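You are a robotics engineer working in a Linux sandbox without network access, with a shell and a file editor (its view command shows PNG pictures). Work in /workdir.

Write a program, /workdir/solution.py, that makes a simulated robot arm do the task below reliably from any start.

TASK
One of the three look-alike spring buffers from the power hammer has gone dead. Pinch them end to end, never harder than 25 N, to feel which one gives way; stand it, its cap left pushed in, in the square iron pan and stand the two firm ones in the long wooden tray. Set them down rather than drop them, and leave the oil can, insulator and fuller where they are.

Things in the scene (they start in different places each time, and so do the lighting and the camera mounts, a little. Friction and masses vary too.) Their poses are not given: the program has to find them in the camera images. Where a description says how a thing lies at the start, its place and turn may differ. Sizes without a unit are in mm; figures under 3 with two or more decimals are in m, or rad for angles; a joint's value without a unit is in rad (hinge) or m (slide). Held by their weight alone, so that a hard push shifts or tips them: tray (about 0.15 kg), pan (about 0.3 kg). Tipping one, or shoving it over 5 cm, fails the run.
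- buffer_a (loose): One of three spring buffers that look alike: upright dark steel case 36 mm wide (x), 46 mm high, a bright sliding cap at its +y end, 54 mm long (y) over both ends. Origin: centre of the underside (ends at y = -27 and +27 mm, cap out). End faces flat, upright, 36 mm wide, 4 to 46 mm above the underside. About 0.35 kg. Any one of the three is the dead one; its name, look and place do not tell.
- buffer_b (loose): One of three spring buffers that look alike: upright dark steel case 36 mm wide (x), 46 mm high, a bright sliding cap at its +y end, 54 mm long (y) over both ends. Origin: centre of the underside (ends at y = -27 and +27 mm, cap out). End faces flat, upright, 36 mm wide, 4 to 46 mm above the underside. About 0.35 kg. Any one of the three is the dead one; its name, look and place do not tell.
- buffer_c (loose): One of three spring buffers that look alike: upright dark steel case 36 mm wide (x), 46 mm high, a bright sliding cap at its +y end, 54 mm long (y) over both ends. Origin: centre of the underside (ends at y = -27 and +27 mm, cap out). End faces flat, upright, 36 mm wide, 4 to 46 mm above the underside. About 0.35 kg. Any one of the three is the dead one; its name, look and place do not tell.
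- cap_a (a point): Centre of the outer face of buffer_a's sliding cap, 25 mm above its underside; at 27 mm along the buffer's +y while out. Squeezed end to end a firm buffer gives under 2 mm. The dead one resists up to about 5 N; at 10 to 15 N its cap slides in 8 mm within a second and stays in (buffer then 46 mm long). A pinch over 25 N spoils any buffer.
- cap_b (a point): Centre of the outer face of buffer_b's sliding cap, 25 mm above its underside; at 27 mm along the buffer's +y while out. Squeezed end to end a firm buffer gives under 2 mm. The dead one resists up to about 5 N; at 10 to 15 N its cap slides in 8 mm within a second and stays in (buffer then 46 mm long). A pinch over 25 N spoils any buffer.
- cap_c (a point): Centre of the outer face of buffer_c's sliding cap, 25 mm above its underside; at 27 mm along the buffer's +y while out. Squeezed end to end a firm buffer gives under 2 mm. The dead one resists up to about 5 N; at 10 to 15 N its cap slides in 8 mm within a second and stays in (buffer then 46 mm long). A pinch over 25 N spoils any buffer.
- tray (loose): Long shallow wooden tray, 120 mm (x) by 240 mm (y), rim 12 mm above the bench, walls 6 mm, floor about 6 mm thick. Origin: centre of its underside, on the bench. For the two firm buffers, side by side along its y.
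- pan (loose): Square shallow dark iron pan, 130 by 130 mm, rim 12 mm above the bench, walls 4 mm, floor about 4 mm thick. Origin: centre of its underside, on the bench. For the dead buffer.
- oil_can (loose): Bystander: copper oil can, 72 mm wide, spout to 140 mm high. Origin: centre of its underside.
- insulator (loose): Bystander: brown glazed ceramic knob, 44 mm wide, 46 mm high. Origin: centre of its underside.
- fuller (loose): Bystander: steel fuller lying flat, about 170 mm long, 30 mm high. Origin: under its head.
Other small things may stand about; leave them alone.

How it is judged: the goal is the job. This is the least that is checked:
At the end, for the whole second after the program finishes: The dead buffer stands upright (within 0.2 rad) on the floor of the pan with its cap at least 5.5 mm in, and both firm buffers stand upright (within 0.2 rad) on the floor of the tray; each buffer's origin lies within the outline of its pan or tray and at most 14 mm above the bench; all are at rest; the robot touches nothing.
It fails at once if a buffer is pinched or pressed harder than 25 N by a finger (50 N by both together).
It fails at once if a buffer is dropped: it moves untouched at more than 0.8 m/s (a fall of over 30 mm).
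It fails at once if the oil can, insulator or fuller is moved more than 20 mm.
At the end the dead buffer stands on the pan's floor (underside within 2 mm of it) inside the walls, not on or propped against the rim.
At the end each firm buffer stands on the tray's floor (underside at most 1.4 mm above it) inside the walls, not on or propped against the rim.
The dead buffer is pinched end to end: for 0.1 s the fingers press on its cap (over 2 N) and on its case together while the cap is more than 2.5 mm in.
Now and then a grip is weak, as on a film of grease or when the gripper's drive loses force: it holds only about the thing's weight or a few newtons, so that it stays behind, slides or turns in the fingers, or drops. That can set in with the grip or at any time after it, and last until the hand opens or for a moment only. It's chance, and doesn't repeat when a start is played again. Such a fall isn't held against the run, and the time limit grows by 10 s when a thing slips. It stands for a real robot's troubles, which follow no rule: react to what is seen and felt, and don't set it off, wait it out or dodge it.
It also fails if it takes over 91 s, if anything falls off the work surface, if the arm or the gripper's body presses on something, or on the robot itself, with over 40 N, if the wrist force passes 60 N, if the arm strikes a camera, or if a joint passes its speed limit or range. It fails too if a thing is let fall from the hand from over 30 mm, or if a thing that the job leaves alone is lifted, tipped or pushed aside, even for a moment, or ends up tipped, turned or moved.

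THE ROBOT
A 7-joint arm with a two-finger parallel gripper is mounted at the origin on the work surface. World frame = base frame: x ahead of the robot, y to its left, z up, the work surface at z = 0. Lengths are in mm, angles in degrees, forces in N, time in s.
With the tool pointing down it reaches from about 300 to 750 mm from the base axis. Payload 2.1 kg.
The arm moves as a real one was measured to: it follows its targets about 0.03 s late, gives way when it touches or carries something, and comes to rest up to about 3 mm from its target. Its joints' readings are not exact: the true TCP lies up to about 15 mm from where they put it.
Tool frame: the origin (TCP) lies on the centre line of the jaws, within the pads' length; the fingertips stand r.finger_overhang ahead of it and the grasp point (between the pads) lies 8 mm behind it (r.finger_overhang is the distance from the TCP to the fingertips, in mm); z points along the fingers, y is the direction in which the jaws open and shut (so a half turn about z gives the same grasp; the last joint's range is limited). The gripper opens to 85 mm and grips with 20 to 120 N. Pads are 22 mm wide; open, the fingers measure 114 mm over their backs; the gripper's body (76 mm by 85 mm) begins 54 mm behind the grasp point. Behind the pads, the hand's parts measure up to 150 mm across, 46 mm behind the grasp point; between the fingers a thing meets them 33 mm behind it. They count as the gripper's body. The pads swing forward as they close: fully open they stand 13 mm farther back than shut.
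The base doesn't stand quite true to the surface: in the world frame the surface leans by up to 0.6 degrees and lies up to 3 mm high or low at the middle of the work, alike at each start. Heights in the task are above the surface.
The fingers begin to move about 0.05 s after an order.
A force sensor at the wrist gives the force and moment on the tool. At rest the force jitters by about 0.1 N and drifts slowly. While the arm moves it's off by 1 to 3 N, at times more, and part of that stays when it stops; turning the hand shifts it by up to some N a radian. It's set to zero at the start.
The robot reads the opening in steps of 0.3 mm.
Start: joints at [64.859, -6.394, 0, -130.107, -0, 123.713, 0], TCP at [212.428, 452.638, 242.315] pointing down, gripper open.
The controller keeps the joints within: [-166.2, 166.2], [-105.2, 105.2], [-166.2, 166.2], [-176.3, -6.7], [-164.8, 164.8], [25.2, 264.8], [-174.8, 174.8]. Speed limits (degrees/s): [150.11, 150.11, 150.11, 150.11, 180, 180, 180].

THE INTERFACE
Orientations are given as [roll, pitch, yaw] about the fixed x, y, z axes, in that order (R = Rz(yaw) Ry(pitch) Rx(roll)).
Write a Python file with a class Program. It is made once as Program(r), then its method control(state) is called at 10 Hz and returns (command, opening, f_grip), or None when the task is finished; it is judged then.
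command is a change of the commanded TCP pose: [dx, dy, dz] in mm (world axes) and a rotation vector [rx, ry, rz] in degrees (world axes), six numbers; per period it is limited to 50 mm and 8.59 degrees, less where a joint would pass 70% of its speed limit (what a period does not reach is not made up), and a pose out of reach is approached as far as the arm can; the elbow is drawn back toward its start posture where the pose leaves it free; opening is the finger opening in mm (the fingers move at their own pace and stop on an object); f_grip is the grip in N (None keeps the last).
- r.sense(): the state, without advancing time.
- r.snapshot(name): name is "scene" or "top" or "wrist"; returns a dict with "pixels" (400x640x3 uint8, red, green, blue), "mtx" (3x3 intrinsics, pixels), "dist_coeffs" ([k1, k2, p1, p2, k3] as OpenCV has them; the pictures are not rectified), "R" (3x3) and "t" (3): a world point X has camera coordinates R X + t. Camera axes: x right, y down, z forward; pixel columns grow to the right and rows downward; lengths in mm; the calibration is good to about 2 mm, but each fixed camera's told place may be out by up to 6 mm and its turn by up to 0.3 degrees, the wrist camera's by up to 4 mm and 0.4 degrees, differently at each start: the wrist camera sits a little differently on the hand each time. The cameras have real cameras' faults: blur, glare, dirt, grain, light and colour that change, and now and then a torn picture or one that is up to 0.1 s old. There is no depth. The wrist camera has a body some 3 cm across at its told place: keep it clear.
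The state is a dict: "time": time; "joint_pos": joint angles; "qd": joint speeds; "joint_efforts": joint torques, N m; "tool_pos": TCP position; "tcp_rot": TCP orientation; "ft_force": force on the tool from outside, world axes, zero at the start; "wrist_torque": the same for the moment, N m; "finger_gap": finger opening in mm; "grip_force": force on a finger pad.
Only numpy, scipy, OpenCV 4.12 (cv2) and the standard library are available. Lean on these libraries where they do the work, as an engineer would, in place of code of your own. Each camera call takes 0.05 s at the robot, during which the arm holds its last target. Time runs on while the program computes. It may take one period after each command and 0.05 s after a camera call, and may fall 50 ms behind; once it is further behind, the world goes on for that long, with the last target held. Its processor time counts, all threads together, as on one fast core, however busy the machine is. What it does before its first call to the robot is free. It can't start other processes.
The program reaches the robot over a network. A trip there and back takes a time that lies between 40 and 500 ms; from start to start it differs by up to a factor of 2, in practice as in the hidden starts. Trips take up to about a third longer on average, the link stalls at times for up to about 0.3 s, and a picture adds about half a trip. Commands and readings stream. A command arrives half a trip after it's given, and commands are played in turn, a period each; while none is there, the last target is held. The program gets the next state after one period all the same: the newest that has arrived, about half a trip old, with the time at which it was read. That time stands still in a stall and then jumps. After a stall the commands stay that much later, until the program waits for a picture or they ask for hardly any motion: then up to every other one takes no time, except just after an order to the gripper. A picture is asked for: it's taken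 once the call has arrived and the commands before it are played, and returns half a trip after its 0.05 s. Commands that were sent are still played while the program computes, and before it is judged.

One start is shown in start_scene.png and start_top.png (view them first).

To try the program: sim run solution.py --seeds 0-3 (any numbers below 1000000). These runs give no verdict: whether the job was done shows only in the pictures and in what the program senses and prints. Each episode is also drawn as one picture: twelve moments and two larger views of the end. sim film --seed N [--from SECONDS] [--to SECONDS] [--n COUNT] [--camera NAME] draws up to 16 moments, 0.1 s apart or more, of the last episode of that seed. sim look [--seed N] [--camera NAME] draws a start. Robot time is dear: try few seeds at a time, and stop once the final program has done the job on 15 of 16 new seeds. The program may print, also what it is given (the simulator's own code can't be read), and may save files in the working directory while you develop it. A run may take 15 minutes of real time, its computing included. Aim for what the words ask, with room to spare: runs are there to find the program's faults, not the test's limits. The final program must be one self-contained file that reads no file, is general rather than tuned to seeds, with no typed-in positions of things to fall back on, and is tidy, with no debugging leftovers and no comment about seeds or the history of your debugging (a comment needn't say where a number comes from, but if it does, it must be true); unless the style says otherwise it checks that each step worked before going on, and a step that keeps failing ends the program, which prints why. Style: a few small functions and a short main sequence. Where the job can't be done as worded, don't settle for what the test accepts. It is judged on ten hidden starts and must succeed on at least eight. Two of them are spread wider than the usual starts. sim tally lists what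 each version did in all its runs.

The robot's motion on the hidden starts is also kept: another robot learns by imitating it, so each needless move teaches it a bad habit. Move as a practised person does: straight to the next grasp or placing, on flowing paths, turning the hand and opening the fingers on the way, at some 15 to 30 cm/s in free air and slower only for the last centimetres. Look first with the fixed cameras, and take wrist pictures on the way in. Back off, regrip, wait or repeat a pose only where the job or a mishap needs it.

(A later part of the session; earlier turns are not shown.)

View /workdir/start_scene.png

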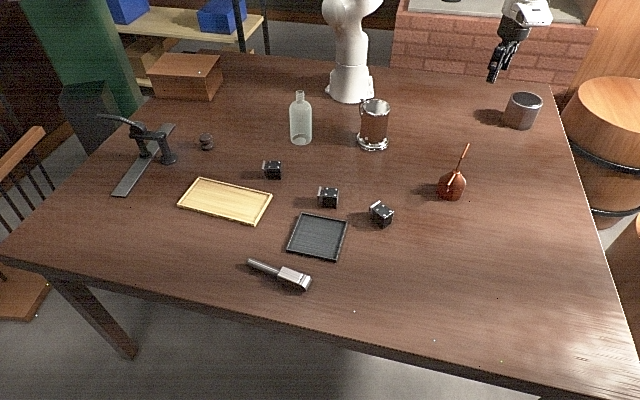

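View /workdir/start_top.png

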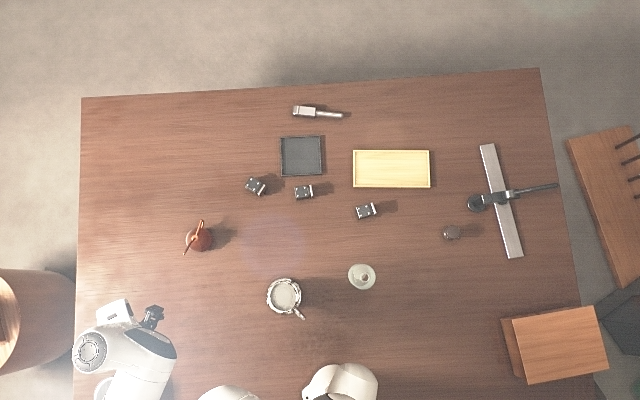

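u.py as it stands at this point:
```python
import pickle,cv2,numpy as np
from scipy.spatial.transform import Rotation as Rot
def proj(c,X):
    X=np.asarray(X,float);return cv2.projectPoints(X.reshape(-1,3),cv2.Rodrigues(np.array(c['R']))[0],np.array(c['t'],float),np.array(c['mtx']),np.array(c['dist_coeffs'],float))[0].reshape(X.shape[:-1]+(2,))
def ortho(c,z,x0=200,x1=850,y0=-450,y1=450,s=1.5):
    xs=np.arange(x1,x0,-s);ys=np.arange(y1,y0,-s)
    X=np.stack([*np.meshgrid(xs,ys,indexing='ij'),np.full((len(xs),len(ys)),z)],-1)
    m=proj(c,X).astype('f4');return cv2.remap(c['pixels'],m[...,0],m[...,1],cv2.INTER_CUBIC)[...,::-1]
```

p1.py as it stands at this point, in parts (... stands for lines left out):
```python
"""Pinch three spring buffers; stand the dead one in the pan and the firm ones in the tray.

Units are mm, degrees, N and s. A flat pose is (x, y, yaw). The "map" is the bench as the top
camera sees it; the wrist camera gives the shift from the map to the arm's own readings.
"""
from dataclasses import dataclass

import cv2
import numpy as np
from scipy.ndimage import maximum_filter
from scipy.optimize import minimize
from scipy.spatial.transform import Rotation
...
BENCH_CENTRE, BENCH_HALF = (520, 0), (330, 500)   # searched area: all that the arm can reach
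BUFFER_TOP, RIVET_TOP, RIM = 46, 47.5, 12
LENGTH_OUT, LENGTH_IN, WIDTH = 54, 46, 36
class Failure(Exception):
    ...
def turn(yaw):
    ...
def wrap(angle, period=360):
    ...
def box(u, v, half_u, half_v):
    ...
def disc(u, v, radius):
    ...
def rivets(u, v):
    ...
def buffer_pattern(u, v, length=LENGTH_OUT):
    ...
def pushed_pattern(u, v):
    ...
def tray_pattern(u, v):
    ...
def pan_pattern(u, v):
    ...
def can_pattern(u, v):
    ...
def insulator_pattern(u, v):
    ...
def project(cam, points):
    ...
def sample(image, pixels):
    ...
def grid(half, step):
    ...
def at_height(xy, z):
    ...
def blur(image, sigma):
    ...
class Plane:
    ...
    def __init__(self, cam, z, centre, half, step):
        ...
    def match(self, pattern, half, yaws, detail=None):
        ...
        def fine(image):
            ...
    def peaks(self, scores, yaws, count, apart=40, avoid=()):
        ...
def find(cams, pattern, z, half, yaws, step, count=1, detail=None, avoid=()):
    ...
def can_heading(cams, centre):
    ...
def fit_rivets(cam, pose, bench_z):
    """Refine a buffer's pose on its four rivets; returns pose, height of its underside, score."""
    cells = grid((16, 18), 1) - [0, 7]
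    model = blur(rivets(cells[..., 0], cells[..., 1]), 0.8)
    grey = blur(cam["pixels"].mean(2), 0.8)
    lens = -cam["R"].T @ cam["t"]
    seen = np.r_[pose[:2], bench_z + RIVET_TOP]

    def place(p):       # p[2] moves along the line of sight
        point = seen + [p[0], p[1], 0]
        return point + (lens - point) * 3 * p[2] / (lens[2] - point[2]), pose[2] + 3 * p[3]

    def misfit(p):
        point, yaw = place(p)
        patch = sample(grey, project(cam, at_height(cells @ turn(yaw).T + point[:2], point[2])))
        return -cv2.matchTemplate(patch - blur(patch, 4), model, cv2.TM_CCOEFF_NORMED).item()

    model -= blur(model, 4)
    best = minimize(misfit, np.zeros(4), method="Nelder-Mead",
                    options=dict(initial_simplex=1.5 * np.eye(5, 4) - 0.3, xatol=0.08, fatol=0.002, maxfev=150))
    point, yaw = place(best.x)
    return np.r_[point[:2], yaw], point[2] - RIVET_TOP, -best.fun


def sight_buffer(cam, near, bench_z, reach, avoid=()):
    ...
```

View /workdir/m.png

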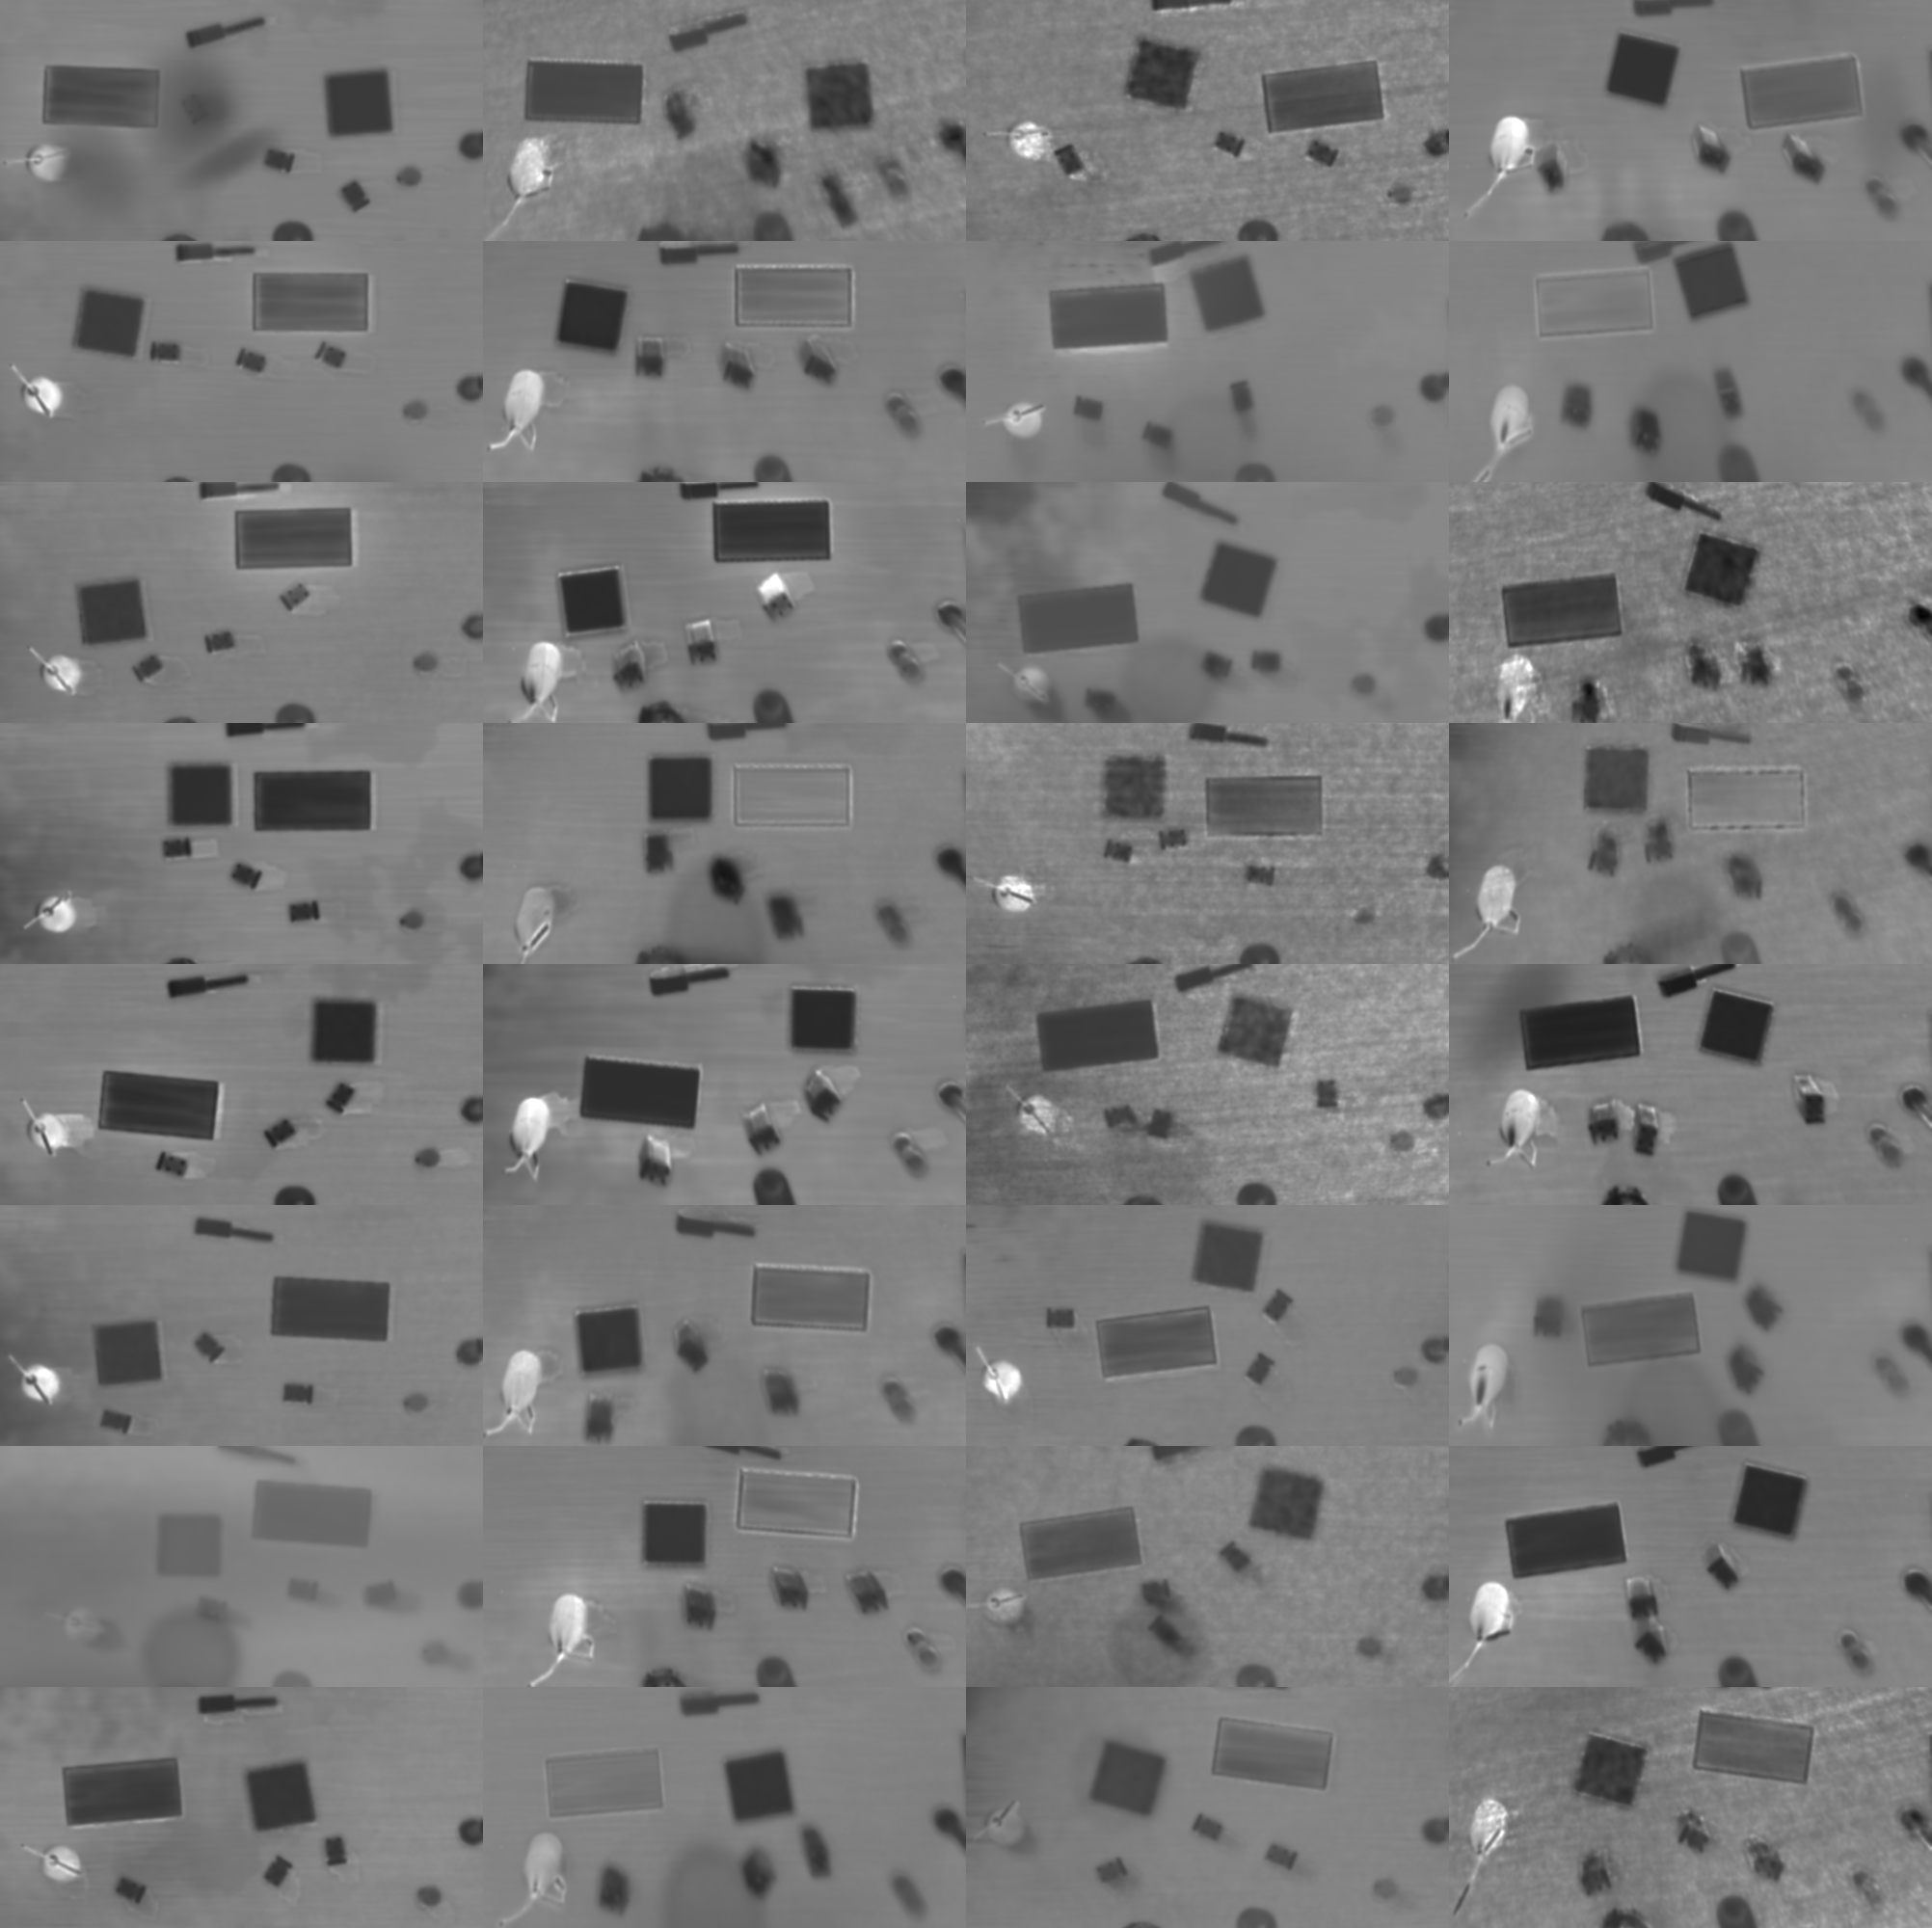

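```bash
cd /workdir; cat > solution.py <<'E'
"""Pinch three spring buffers; stand the dead one in the pan and the firm ones in the tray.

Units are mm, degrees, N and s. A pose is (x, y, yaw). The "map" is the bench as the top camera
sees it; the wrist camera gives the shift from the map to the arm's own readings.
"""
from dataclasses import dataclass
from itertools import product

import cv2
import numpy as np
from scipy.optimize import minimize
from scipy.spatial import ConvexHull

cv2.setNumThreads(1)

SEARCH_CENTRE, SEARCH_HALF = (520, 0), (320, 500)   # the part of the bench ahead of the arm
LENGTH_OUT, LENGTH_IN, WIDTH, HEIGHT, RIVET_TOP = 54, 46, 36, 46, 47.5
PERIOD = 0.1
FAST, RISE, SLOW, TOUCH, TURN_RATE = 260, 150, 80, 18, 75   # mm/s, the last in degrees/s
LOOK_HEIGHT = 98        # of the TCP, for the wrist picture on the way in
CARRY_CLEARANCE = 36    # under a carried buffer
# The lowest grip setting comes close to the 25 N limit, so the pinch is set through the opening.
GRIP_SETTING, PINCH, PINCH_PER_MM = 20, 14.5, 15
TRIES = 5


class Failure(Exception):
    """A step keeps failing; this ends the program."""


class Mishap(Exception):
    """A step went wrong; the buffer is looked at afresh and tried again."""


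def turn(yaw):
    c, s = np.cos(np.radians(yaw)), np.sin(np.radians(yaw))
    return np.array([[c, -s], [s, c]])


def to_world(pose, points):
    return np.asarray(points, float) @ turn(pose[2]).T + pose[:2]


def to_local(pose, points):
    return (points - pose[:2]) @ turn(pose[2])


def grid(half, step):
    axes = [np.arange(-(h // step), h // step + 1) * float(step) for h in half]
    return np.stack(np.meshgrid(*axes, indexing="ij"), -1)


def at_height(xy, z):
    return np.concatenate([xy, np.full(xy.shape[:-1] + (1,), float(z))], -1)


# ---- How things look from above: (brightness, redness) at (u, v) in the thing's own frame

def box(u, v, half_u, half_v):
    return np.clip(0.5 + np.minimum(half_u - abs(u), half_v - abs(v)) / 2, 0, 1)


def disc(u, v, radius):
    return np.clip(0.5 + (radius - np.hypot(u, v)) / 2, 0, 1)


def rivets(u, v):
    return disc(abs(u) - 11.1, abs(v + 7) - 12.5, 3.2)


def buffer_pattern(length):
    def pattern(u, v):
        body, cap = box(u, v + 27 - length / 2, 18, length / 2), box(u, v + 30 - length, 18, 3)
        return rivets(u, v) + 0.8 * cap - 0.3 * body, -body
    return pattern


def tray_pattern(u, v):
    return box(u, v, 60, 120), None


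def pan_pattern(u, v):
    return None, -box(u, v, 65, 65)


def can_pattern(u, v):
    return None, disc(u, v, 36)


def knob_pattern(u, v):
    return None, -disc(u, v, 22)


def vessel_pattern(u, v):
    return disc(u, v, 42), -disc(u, v, 42)


# ---- Finding things in pictures

def blur(image, sigma):
    return cv2.GaussianBlur(np.float32(image), (0, 0), sigma)


def sample(image, pixels):
    return cv2.remap(image, pixels, None, cv2.INTER_LINEAR, borderMode=cv2.BORDER_REPLICATE)


def plane_pixels(cam, pose, z, half, step):
    """Where the cells of grid(half, step), laid level at pose and height z, are in the picture."""
    cells = np.array(half, int) // step
    axes = np.r_[turn(pose[2])[:, ::-1] * step, [[0, 0]]]
    corner = cam["R"] @ np.r_[to_world(pose, -cells * step), z] + cam["t"]
    to_camera = np.c_[cam["R"] @ axes, corner]
    return cv2.initUndistortRectifyMap(cam["mtx"], np.float64(cam["dist_coeffs"]), np.linalg.inv(to_camera),
                                       np.eye(3), (2 * cells[::-1] + 1).tolist(), cv2.CV_32FC2)[0]


def match(cam, pattern, z, size, yaws, step, centre=SEARCH_CENTRE, half=SEARCH_HALF, detail=None):
    """Correlate a pattern with the picture redrawn on the plane at height z.

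    Returns the cells' positions and the scores per yaw and cell. Brightness that is coarser than
    `detail` is ignored.
    """
    def fine(image):
        return image - blur(image, detail / step) if detail else image

    cells = grid(size, step)
    padded = (np.array(half) // step + np.array(size) // step) * step
    rgb = sample(blur(cam["pixels"], 0.6), plane_pixels(cam, np.r_[centre, 0], z, padded, step))
    red, green, blue = np.moveaxis(rgb, -1, 0)
    maps = fine((green + blue) / 2), blur((2 * red - green - blue) / (red + green + blue + 30), 1)
    scores = []
    for yaw in yaws:
        light, colour = pattern(*np.moveaxis(cells @ turn(yaw), -1, 0))
        models = None if light is None else fine(light), colour
        scores.append(np.mean([cv2.matchTemplate(image, blur(model, 0.7), cv2.TM_CCOEFF_NORMED)
                               for image, model in zip(maps, models) if model is not None], 0))
    return grid(half, step) + centre, np.array(scores)


def peaks(xy, scores, yaws, count, taken=()):
    """The best (score, pose) pairs, apart from each other and off the things in `taken`."""
    best, found = scores.max(0), []
    for thing in taken:
        best[(abs(to_local(thing.pose, xy)) < np.add(thing.half, 12)).all(-1)] = -1
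    for _ in range(count):
        i, j = np.unravel_index(best.argmax(), best.shape)
        found.append((best[i, j], np.r_[xy[i, j], yaws[scores[:, i, j].argmax()]]))
        best[np.linalg.norm(xy - xy[i, j], axis=-1) < 45] = -1
    return found


def find(cams, pattern, z, size, yaws, step, count, least, taken=(), detail=None, second=0.3):
    """Up to `count` poses scoring over `least`; the top camera proposes, the scene camera seconds."""
    xy, scores = match(cams["top"], pattern, z, size, yaws, step, detail=detail)
    found = []
    for score, pose in peaks(xy, scores, yaws, count + 3, taken):
        seconded = match(cams["scene"], pattern, z, size, [pose[2]], step, pose[:2], (16, 16), detail)[1]
        found.append(((1 - second) * score + second * seconded.max(), pose))
    return [pose for score, pose in sorted(found, key=lambda f: -f[0])[:count] if score > least]


def can_heading(cams, centre):
    """Direction of the oil can's spout, from the thin lines that its spout and handle make."""
    t = np.linspace(0.3, 1, 10)[:, None]
    wire = np.r_[[0, 0, 77] + t * [50, 0, 63], [0, 0, 77] + t * [-55, 0, -7]]
    yaws, total = np.arange(0, 360, 6), 0
    points = np.vstack([np.c_[to_world(np.r_[centre, yaw], wire[:, :2]), wire[:, 2]] for yaw in yaws])
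    for cam in cams.values():
        red = cam["pixels"][..., 0]
        ridge = np.sqrt(abs(blur(red, 0.7) - blur(red, 2)))
        pixels = cv2.projectPoints(points, cv2.Rodrigues(cam["R"])[0], cam["t"], cam["mtx"],
                                   np.float64(cam["dist_coeffs"]))[0].reshape(len(yaws), -1, 2)
        total += np.max([sample(ridge, np.float32(pixels + offset)).mean(1)
                         for offset in grid((5, 5), 1).reshape(-1, 2)], 0)
    return yaws[total.argmax()]


def fit_rivets(cam, pose, floor):
    """Refine a buffer's pose on its four rivets; their spacing gives the height of its underside."""
    half, lens = (16, 18), -cam["R"].T @ cam["t"]
    grey = blur(cam["pixels"].mean(2), 0.8)
    model = blur(rivets(*np.moveaxis(grid(half, 1) - [0, 7], -1, 0)), 0.8)
    model -= blur(model, 4)

    def place(p):   # p[2] moves it along the line of sight
        point = np.r_[pose[:2] + p[:2], floor + RIVET_TOP]
        point += (lens - point) * 3 * p[2] / (lens[2] - point[2])
        return np.r_[point[:2], pose[2] + 3 * p[3]], point[2]

    def misfit(p):
        trial, z = place(p)
        patch = sample(grey, plane_pixels(cam, np.r_[to_world(trial, (0, -7)), trial[2]], z, half, 1))
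        return -cv2.matchTemplate(patch - blur(patch, 4), model, cv2.TM_CCOEFF_NORMED).item()

    best = minimize(misfit, np.zeros(4), method="Nelder-Mead",
                    options=dict(initial_simplex=1.5 * np.eye(5, 4) - 0.3, xatol=0.05, fatol=0.002, maxfev=200))
    fitted, z = place(best.x)
    return -best.fun, fitted, z - RIVET_TOP


def sight_buffer(cam, near, reach, floor, lengths, taken):
    """An upright buffer within reach of a place in a wrist picture: (pose, floor, length) or None."""
    yaws, fits = np.arange(0, 360, 10), []
    for length in lengths:
        xy, scores = match(cam, buffer_pattern(length), floor + HEIGHT, (36, 36), yaws, 2,
                           near, (reach, reach), detail=5)
        fits += [(score, pose, length) for score, pose in peaks(xy, scores, yaws, 1, taken)]
    score, pose, length = max(fits, key=lambda fit: fit[0])
    rivet_score, pose, z = fit_rivets(cam, pose, floor)
    return (pose, z, length) if score > 0.35 and rivet_score > 0.55 and abs(z - floor) < 25 else None


# ---- What stands on the bench

@dataclass(eq=False)
class Dish:
    name: str
    pose: np.ndarray
    half: tuple
    wall: float
    floor: float
    slots: tuple    # places for buffers, along its y

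    def holds(self, buffer):
        points = to_local(self.pose, buffer.outline()[:, :2])
        return (abs(points) < np.subtract(self.half, self.wall + 8)).all()


@dataclass(eq=False)
class Buffer:
    pose: np.ndarray
    floor: float = 0
    length: float = LENGTH_OUT
    dead: bool = None       # unknown until it is pinched
    moved: bool = False
    doubt: int = 36         # how far from its pose it may be
    half = (WIDTH / 2, LENGTH_OUT / 2)

    def centre(self):
        return to_world(self.pose, (0, (self.length - LENGTH_OUT) / 2))

    def outline(self):
        cells = grid((1, 1), 0.25).reshape(-1, 2) * (WIDTH / 2, self.length / 2)
        return at_height(to_world(np.r_[self.centre(), self.pose[2]], cells), self.floor + RIVET_TOP)


def column(centre, radius, height):
    """Points on the top of an upright cylinder."""
    rim = np.array([turn(angle)[0] for angle in range(0, 360, 12)])
    return at_height(centre[:2] + np.vstack([rim * radius, rim * radius / 2]), height)


def can_outline(pose):
    """Points on the oil can's body, handle and spout, with some room for error."""
    parts = [(0, 40, 45), (0, 28, 68), (0, 14, 84), (-24, 8, 80), (-38, 9, 78), (-52, 10, 76),
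             (18, 9, 118), (34, 10, 134), (50, 11, 146)]
    return np.vstack([column(to_world(pose, (along, 0)), radius, height) for along, radius, height in parts])


def survey(cams):
    """Map the bench: (buffers, tray, pan, points on the bystanders), or None if a thing is missing."""
    trays = find(cams, tray_pattern, 10, (140, 140), np.arange(-90, 90, 5), 4, 1, 0.6)
    if not trays:
        return None
    tray = Dish("tray", trays[0], (60, 120), 6, 6, (-52, 52, -72, 72))
    pans = find(cams, pan_pattern, 10, (92, 92), np.arange(-45, 45, 5), 4, 1, 0.6, [tray])
    if not pans:
        return None
    pan = Dish("pan", pans[0], (65, 65), 4, 4, (0,))
    buffers = [Buffer(pose) for pose in find(cams, buffer_pattern(LENGTH_OUT), HEIGHT, (36, 36),
                                             np.arange(0, 360, 10), 2, 3, 0.45, [tray, pan], detail=5)]
    if len(buffers) < 3:
        return None
    taken = [tray, pan] + buffers
    can = find(cams, can_pattern, 25, (50, 50), [0], 2, 1, 0, taken, second=0.15)[0]
    knobs = find(cams, knob_pattern, 30, (34, 34), [0], 2, 3, 0.55, taken, second=0)
    vessels = find(cams, vessel_pattern, 100, (60, 60), [0], 4, 2, 0.72, taken, second=0)
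    bystanders = ([can_outline(np.r_[can[:2], can_heading(cams, can[:2])])]
                  + [column(pose, 25, 48) for pose in knobs] + [column(pose, 50, 200) for pose in vessels])
    return buffers, tray, pan, np.vstack(bystanders)


# ---- Keeping the hand clear

def lowest_tcp(pose, opening, obstacles, margin, load=None):
    """Lowest TCP height at which the hand, and a load hanging `load` below it, clear the obstacles."""
    jaw = opening / 2
    parts = [  # centre x, centre y, half x, half y, underside above the TCP
        (0, 0, 11, jaw + 14.5, -8), (0, 0, 14, jaw + 24, 20), (0, 0, 18, jaw + 32, 32), (0, 0, 20, 75, 44),
        (0, 0, 38, 43, 62), (-60, -20, 26, 24, 112), (0, 0, 55, 55, 150)]
    if load:
        parts.append((0, 0, 27, 27, -load))
    parts = np.array(parts)
    offsets = abs(to_local(pose, obstacles[:, :2])[:, None] - parts[:, :2])
    over = (offsets < parts[:, 2:4] + margin).all(-1)
    return np.where(over, obstacles[:, 2:] - parts[:, 4], 0).max()


@dataclass
class Stance:
    """How the hand stands at a buffer: TCP pose, height above the underside, and opening."""
    pose: np.ndarray
    height: float
    opening: float
    cost: float


def best_stance(xy, yaws, span, floor, obstacles, hand, heights=(25, 32)):
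    """The roomiest stance around a thing `span` long that is a short way from the hand's pose."""
    bearing = np.degrees(np.arctan2(xy[1], xy[0]))
    stances = []
    for yaw, height, (play, margin) in product(yaws, heights, ((10, 12), (8, 7), (6.5, 4), (5, 2))):
        pose = np.r_[xy, bearing + (yaw - bearing + 180) % 360 - 180]
        if abs(pose[2] - bearing) < 155:    # range of the last joint
            clash = lowest_tcp(pose, span + 2 * play, obstacles, margin) - floor - height
            way = np.linalg.norm(xy - hand[:2]) + 1.5 * abs(pose[2] - hand[2]) + 0.5 * abs(pose[2] - bearing)
            cost = way + 25 * (12 - margin) + 8 * (height - heights[0]) + (clash > 0) * (2000 + 20 * clash)
            stances.append(Stance(pose, height, span + 2 * play, cost))
    return min(stances, key=lambda stance: stance.cost)


def plan_grasp(buffer, obstacles, hand):
    """(stance, across): end to end, or across its sides where there is no room for that."""
    def plan(angle, span):
        yaws = buffer.pose[2] + angle + np.array([0, 180])
        return best_stance(buffer.centre(), yaws, span, buffer.floor, obstacles, hand)

    ends, sides = plan(0, buffer.length), plan(90, WIDTH)
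    sides.cost += 1000
    return (ends, False) if ends.cost < sides.cost else (sides, True)


def arch(start, goal, opening, obstacles, load=None):
    """Waypoints (x, y, z, yaw) of the lowest arch from start to goal over the obstacles."""
    path = np.linspace(start, goal, 25)
    for point in path:
        point[2] = max(point[2], lowest_tcp(point[[0, 1, 3]], opening, obstacles, 18, load) + 16)
    outline = np.r_[np.c_[np.arange(len(path)), path[:, 2]], [[0, -1000], [len(path) - 1, -1000]]]
    return [path[i] for i in sorted(ConvexHull(outline).vertices) if i < len(path)]


# ---- The arm; its moves are generators that yield one command per period

class Arm:
    def __init__(self, robot):
        self.robot, self.state = robot, robot.sense()
        self.target = self.reading()    # commanded (x, y, z, yaw)
        self.opening = self.state["finger_gap"]

    def reading(self):
        return np.r_[self.state["tool_pos"], self.state["tcp_rot"][2]]

    def step(self, target):
        delta, self.target = target - self.target, target
        yield np.r_[delta[:3], 0, 0, delta[3]], self.opening, GRIP_SETTING

    def wait(self, seconds):
        """Hold still until the readings have moved on by this much."""
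        until = self.state["time"] + seconds - PERIOD / 2
        while self.state["time"] < until:
            yield from self.step(self.target)

    def follow(self, legs, stop=lambda: False):
        """Pass through (waypoint, speed) legs with rounded corners; True if `stop` cut it short."""
        points = np.array([self.target] + [point for point, _ in legs])
        moves = np.diff(points, axis=0)
        spans = np.maximum(np.linalg.norm(moves[:, :3], axis=1) / [speed for _, speed in legs],
                           abs(moves[:, 3]) / TURN_RATE)
        times = np.r_[0, np.cumsum(spans + 1e-6)]
        ticks = np.linspace(0, times[-1], int(times[-1] / PERIOD) + 2)
        steps = [np.convolve(np.diff(np.interp(ticks, times, axis)), [0.08, 0.25, 0.34, 0.25, 0.08])
                 for axis in points.T]
        for delta in np.transpose(steps):
            if stop():
                return True
            yield from self.step(self.target + delta)
        return False

    def set_opening(self, opening):
        """Move the fingers and wait until they have come to rest."""
        self.opening = opening
        yield from self.wait(0.3)
        for _ in range(7):
            gap, force = self.state["finger_gap"], self.state["grip_force"]
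            if abs(gap - opening) < 0.45:
                return
            yield from self.wait(PERIOD)

    def picture(self):
        """Take a wrist picture, and take up any motion that the controller has cut off."""
        cam = self.robot.snapshot("wrist")
        self.state = self.robot.sense()
        miss = self.reading() - self.target
        miss[3] = (miss[3] + 180) % 360 - 180
        self.target = self.target + np.where(abs(miss) > 6, miss, 0)
        return cam

    def bump(self, force):
        """A test for an upward push on the hand, over what it feels now."""
        level = self.state["ft_force"][2]
        return lambda: self.state["ft_force"][2] > level + force

    def empty(self):
        return self.state["grip_force"] < 0.5


# ---- The job

class Program:
    def __init__(self, r):
        self.robot, self.arm, self.job = r, Arm(r), self.main()
        self.shifts = []

    def control(self, state):
        self.arm.state = state
        try:
            return next(self.job, None)
        except Failure as why:
            print("Stopped:", why)
            return None

    def main(self):
        self.map_bench()
        todo = {buffer: 0 for buffer in self.buffers}
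        while todo:
            buffer = min(todo, key=lambda b: plan_grasp(b, self.obstacles(b), self.hand())[0].cost)
            todo[buffer] += 1
            try:
                yield from self.sort(buffer)
            except Mishap as mishap:
                print("Mishap:", mishap)
                self.arm.opening = max(self.arm.opening, buffer.length + 16)
                yield from self.arm.wait(0.3)
            if self.is_home(buffer):
                del todo[buffer]
            elif todo[buffer] >= TRIES:
                yield from self.withdraw()
                raise Failure(f"a buffer is still not in its place after {TRIES} tries")
        yield from self.withdraw()
        if sum(buffer.dead for buffer in self.buffers) != 1:
            raise Failure("the pinches did not show exactly one dead buffer")
        print("Done: the dead buffer stands in the pan and the firm ones in the tray.")

    def sort(self, buffer):
        """Go to a buffer, pinch it and stand it where it belongs."""
        yield from self.approach(buffer)
        if self.is_home(buffer):
            return
        stance, across = plan_grasp(buffer, self.obstacles(buffer), self.hand())
        yield from self.straddle(buffer, stance)
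        yield from self.pinch(buffer, across)
        if not self.is_home(buffer):
            yield from self.carry(buffer, stance, across)
        yield from self.release(buffer)

    def map_bench(self):
        for _ in range(TRIES):
            found = survey({name: self.robot.snapshot(name) for name in ("top", "scene")})
            if found:
                self.buffers, self.tray, self.pan, self.bystanders = found
                return
        raise Failure("the fixed cameras do not show the tray, the pan and three buffers")

    def shift(self):
        return np.mean(self.shifts, 0) if self.shifts else np.zeros(3)

    def waypoint(self, pose, z):
        """A map pose and height as a target for the arm."""
        return np.r_[np.r_[pose[:2], z] + self.shift(), pose[2]]

    def hand(self):
        return np.r_[self.arm.target[:2] - self.shift()[:2], self.arm.target[3]]

    def obstacles(self, but=None):
        return np.vstack([self.bystanders] + [b.outline() for b in self.buffers if b is not but])

    def is_home(self, buffer):
        return (buffer.dead is not None and not buffer.doubt
                and (self.pan if buffer.dead else self.tray).holds(buffer))

    def route(self, goal, lift, but=None, load=None):
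        """Legs that rise to the height `lift` or more, and then arch over to the goal."""
        start = self.arm.target.copy()
        start[2] = max(start[2], lift + self.shift()[2])
        first, *rest = arch(start, goal, self.arm.opening, self.obstacles(but) + self.shift(), load)
        return [(first, RISE)] + [(point, FAST) for point in rest]

    def look(self, buffer):
        """Update a buffer from a wrist picture; False if it is not seen standing."""
        shift = self.shift()
        others = [Buffer(b.pose + np.r_[shift[:2], 0]) for b in self.buffers if b is not buffer]
        lengths = (LENGTH_OUT, LENGTH_IN) if buffer.moved and buffer.dead is None else (buffer.length,)
        seen = sight_buffer(self.arm.picture(), buffer.pose[:2] + shift[:2], max(buffer.doubt, 24),
                            buffer.floor + shift[2], lengths, others)
        if seen:
            pose, floor, buffer.length = seen
            if not buffer.moved and buffer.doubt:
                self.shifts.append(np.r_[pose[:2] - buffer.pose[:2], floor])
                shift = self.shift()
            buffer.pose, buffer.floor, buffer.doubt = pose - np.r_[shift[:2], 0], floor - shift[2], 0
        return bool(seen)

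    def approach(self, buffer):
        """Come above a buffer and find it with the wrist camera, if need be from another angle."""
        stance, _ = plan_grasp(buffer, self.obstacles(buffer), self.hand())
        height = LOOK_HEIGHT if buffer.doubt < 50 else 1.5 * LOOK_HEIGHT
        for ahead, higher in ((0, 0), (30, 20), (-15, 50)):
            view = np.r_[to_world(stance.pose, (ahead, 0)), stance.pose[2]]
            legs = self.route(self.waypoint(view, height + higher), HEIGHT + 24)
            yield from self.arm.follow(legs, self.open_on_the_way(stance.opening))
            if self.look(buffer):
                return
        raise Failure("a buffer is not to be seen standing where it should be")

    def open_on_the_way(self, opening):
        def adjust():
            if self.arm.target[2] > self.shift()[2] + HEIGHT + 20:
                self.arm.opening = opening
        return adjust

    def straddle(self, buffer, stance):
        """Bring the open fingers down on either side of a buffer."""
        self.arm.opening = stance.opening
        above, around = (self.waypoint(stance.pose, buffer.floor + z) for z in (HEIGHT + 22, stance.height))
        legs = [(above, RISE)]
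        if np.linalg.norm((above - self.arm.target)[[0, 1, 3]]) > 35:
            legs = self.route(above, 0) + legs
        if (yield from self.arm.follow(legs + [(around, SLOW)], self.arm.bump(8))):
            buffer.moved, buffer.doubt = True, 36
            raise Mishap("the hand met something on the way down")

    def pinch(self, buffer, across):
        """Close until the pads feel the pinch force. A cap that gives way is pushed fully in."""
        arm = self.arm
        buffer.moved, buffer.doubt = True, 24
        span = WIDTH if across else buffer.length
        opening = span - (1.3 if span == LENGTH_OUT else 0.65)
        arm.opening = span + 5
        yield from arm.step(arm.target)
        for _ in range(7):
            yield from arm.set_opening(opening)
            force, gap = arm.state["grip_force"], arm.state["finger_gap"]
            if abs(force - PINCH) < 3.5 and gap < span + 1:
                if not across:
                    buffer.dead = gap < LENGTH_IN + 2
                    buffer.length = LENGTH_IN if buffer.dead else LENGTH_OUT
                return
            if gap > opening + 1.2:
                break
            if force < PINCH and LENGTH_IN < opening < LENGTH_OUT - 1.7:
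                opening = LENGTH_IN - 0.65
            else:
                opening -= np.clip((PINCH - force) / PINCH_PER_MM, -0.5, 0.7)
        raise Mishap(f"the pinch did not take hold ({force:.1f} N at {gap:.1f} mm)")

    def destination(self, buffer, stance, across):
        """The dish and the stance for setting a buffer down; an untested one goes where there is room."""
        firm = sum(self.is_home(b) and not b.dead for b in self.buffers)
        dish = self.pan if buffer.dead or (buffer.dead is None and firm == 2) else self.tray
        stances = []
        for along in dish.slots:
            stances.append(best_stance(to_world(dish.pose, (0, along)), dish.pose[2] + np.arange(0, 360, 90),
                                       WIDTH if across else buffer.length, dish.floor,
                                       self.obstacles(buffer), self.hand(), (stance.height,)))
            stances[-1].cost += 5 * abs(along)
        return dish, min(stances, key=lambda s: s.cost)

    def carry(self, buffer, grasp, across):
        """Carry the pinched buffer to its dish and lower it until the floor bears it."""
        arm = self.arm
        dish, place = self.destination(buffer, grasp, across)
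        turned = place.pose[2] - grasp.pose[2]
        cruise, rest = grasp.height + CARRY_CLEARANCE, grasp.height + dish.floor
        legs = self.route(self.waypoint(place.pose, cruise), cruise + buffer.floor, buffer, grasp.height)
        legs.append((self.waypoint(place.pose, rest + 9), SLOW))
        bumped = arm.bump(10)
        yield from arm.follow(legs, lambda: arm.empty() or bumped())
        landed = arm.bump(4)
        for _ in range(14):
            if arm.empty() or landed() or bumped():
                break
            yield from arm.step(arm.target - [0, 0, TOUCH * PERIOD, 0])
        here = arm.reading()[:2] - self.shift()[:2]
        buffer.pose = np.r_[here, buffer.pose[2] + turned]
        if arm.empty():
            buffer.floor, buffer.doubt = 0, 90
            raise Mishap("the buffer slipped from the fingers")
        buffer.floor = dish.floor

    def release(self, buffer):
        """Open the fingers and check in a wrist picture where the buffer stands."""
        self.arm.opening += 20
        yield from self.arm.wait(0.2)
        self.look(buffer)

    def withdraw(self):
        yield from self.arm.follow([(self.arm.target + [0, 0, 70, 0], RISE)])
E
cat > dbg.py <<'E'

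# ---- development wrapper
import pickle,time as _t,os
_P=Program;_sb=sight_buffer;_fr=fit_rivets;_pk=peaks;_last={}
def fit_rivets(*a):
    r=_fr(*a);_last['r']=r;return r
def peaks(*a,**k):
    r=_pk(*a,**k);_last['p']=r[0][0];return r
def sight_buffer(*a):
    r=_sb(*a);print('  sight',round(float(_last['p']),2),round(_last['r'][0],2),_last['r'][1].round(1),round(_last['r'][2],1),r and r[2]);_last['S'].append(a[:5]+([b.pose for b in a[5]],));return r
class Program(_P):
    def __init__(s,r):
        _last['S']=s.S=[];s.L=[];s.C=[];s.tag='';snap=r.snapshot
        class R:
            sense=staticmethod(r.sense)
            def snapshot(_,n):
                c=snap(n);s.C.append((n,c));return c
        super().__init__(R());s.fn=None
    def control(s,st):
        try: o=super().control(st)
        except Exception:
            s.dump();raise
        s.L.append((s.tag,st,s.arm.target.copy(),s.arm.opening))
        if o is None or len(s.L)%50==0: s.dump(o is None)
        if o is None: print('maxgrip',round(max(l[1]['grip_force'] for l in s.L),1),'shifts',np.round(s.shifts).tolist(),'file',s.fn)
        return o
    def dump(s,full=True):
        s.fn=s.fn or '/workdir/r/%d.pk'%(_t.time_ns()%10**9 if 0 else int(abs(s.C[0][1]['t'][0])*1e4))
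        pickle.dump((s.L,s.C,s.S),open(s.fn,'wb'))
def _w(n):
    f=getattr(_P,n)
    def g(s,*a):
        s.tag=n;t=s.arm.state['time']
        r=yield from f(s,*a)
        st=s.arm.state
        if n=='straddle' and (a[1].height!=25 or a[1].opening<74): print('  tight',a[1])
        if n in('pinch','carry'): print('  %s t=%.1f-%.1f gap %.1f F %.1f'%(n,t,st['time'],st['finger_gap'],st['grip_force']),(st['tool_pos']-np.r_[s.arm.target[:2],s.shift()[2]]).round(1),st['ft_force'].round(1))
        return r
    setattr(Program,n,g)
for _n in('approach','straddle','pinch','carry','release'): _w(_n)
E
mkdir -p r; cat > t2.py <<'E'
import solution as S
from solution import *
import pickle,time,sys,glob
def draw(cams):
    t=time.process_time();f=survey(cams);dt=time.process_time()-t
    im=cams['top']['pixels'][...,::-1].copy();im=cv2.resize(im,None,fx=1.5,fy=1.5)
    from u import proj
    if f is None: print('NONE');return im[130:480,190:790]*0
    B,T,P,O=f
    def poly(p,hx,hy,z,col):
        X=at_height(to_world(p,[[hx,hy],[hx,-hy],[-hx,-hy],[-hx,hy],[0,hy+10.]]),z)
        cv2.polylines(im,[np.int32((proj(cams['top'],X)*1.5+.25)*8)],True,col,1,cv2.LINE_AA,3)
    for u in proj(cams['top'],O)*1.5: im[int(np.clip(u[1],0,599)),int(np.clip(u[0],0,959))]=(255,255,0)
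    out=[]
    for b in B:
        s,a=plan_grasp(b,np.vstack([O]+[c.outline() for c in B if c is not b]),np.r_[b.pose[:2],0])
        poly(b.pose,20,29,46,(0,0,255) if a else (0,255,0) if s.opening==74 and s.height==25 else (0,200,255));out.append((a,s.height,s.opening,round(s.pose[2]),round(s.cost)))
    poly(T.pose,60,120,10,(255,0,0));poly(P.pose,65,65,10,(0,255,255))
    print(round(dt,2),out)
    return im[130:480,190:790]
if __name__=='__main__':
  D=[pickle.load(open(f'd/s{i}.pk','rb')) for i in range(16)]
  I=[draw({n:d[n] for n in('top','scene')}) for d in D[:15]]
  cv2.imwrite('m.png',np.vstack([np.hstack(I[i:i+3]) for i in range(0,15,3)]))
  L,P=pickle.load(open('d/e2.pk','rb'))
  for i in (0,1,4,5):
    c=P[i];t=time.process_time();print(sight_buffer(c,c['st']['tool_pos'][:2],36,0,(54,),[]),time.process_time()-t)
E
python3 t2.py
```

View /workdir/m.png

```text
1.08 [(False, 25, 74, -60, 105), (False, 25, 74, -20, 35), (False, 25, 74, -60, 125)]
1.04 [(False, 25, 74, -20, 38), (False, 25, 74, -30, 47), (True, 25, 56, 30, 1045)]
1.05 [(False, 25, 74, -20, 39), (False, 25, 74, -30, 51), (False, 25, 74, 0, 8)]
1.04 [(False, 25, 74, -80, 156), (False, 25, 74, -20, 47), (False, 32, 70, -10, 215)]
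1.04 [(False, 25, 74, 10, 17), (False, 25, 74, 30, 48), (False, 25, 74, 40, 85)]
1.03 [(False, 32, 74, 0, 64), (False, 32, 74, -20, 95), (False, 25, 74, -10, 36)]
1.06 [(False, 25, 74, -20, 40), (False, 25, 74, 10, 29), (False, 25, 74, 10, 17)]
1.04 [(False, 25, 74, 10, 16), (False, 25, 74, -20, 49), (False, 25, 74, -10, 16)]
1.06 [(False, 25, 74, 60, 130), (False, 25, 74, -20, 50), (False, 25, 74, 30, 65)]
1.04 [(False, 25, 74, -90, 168), (False, 25, 74, 80, 154), (False, 32, 74, 20, 86)]
1.05 [(False, 25, 74, -40, 84), (False, 25, 74, 0, 8), (False, 25, 74, -20, 58)]
1.07 [(False, 25, 74, 60, 126), (False, 25, 74, 0, 14), (False, 25, 74, 50, 107)]
1.03 [(False, 25, 74, 10, 35), (False, 25, 74, -10, 17), (False, 25, 74, -10, 24)]
1.07 [(False, 25, 74, -50, 97), (False, 32, 74, -40, 142), (False, 25, 74, 10, 16)]
1.04 [(False, 25, 74, -80, 149), (False, 25, 74, -30, 75), (False, 25, 74, 60, 125)]
(array([484.9612658 ,  50.27425587,  12.6834797 ]), np.float64(9.459238161974511), 54) 0.1344076460000032
(array([483.6211049 ,  50.34807538,  13.07592994]), np.float64(10.64816193761083), 54) 0.13795413100000076
(array([ 578.68691432, -105.22179997,   36.92872523]), np.float64(10.687462125173013), 54) 0.13420956299999887
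(array([ 578.61760206, -104.19285423,   36.9046553 ]), np.float64(10.206248642134142), 54) 0.12745689799999838
```

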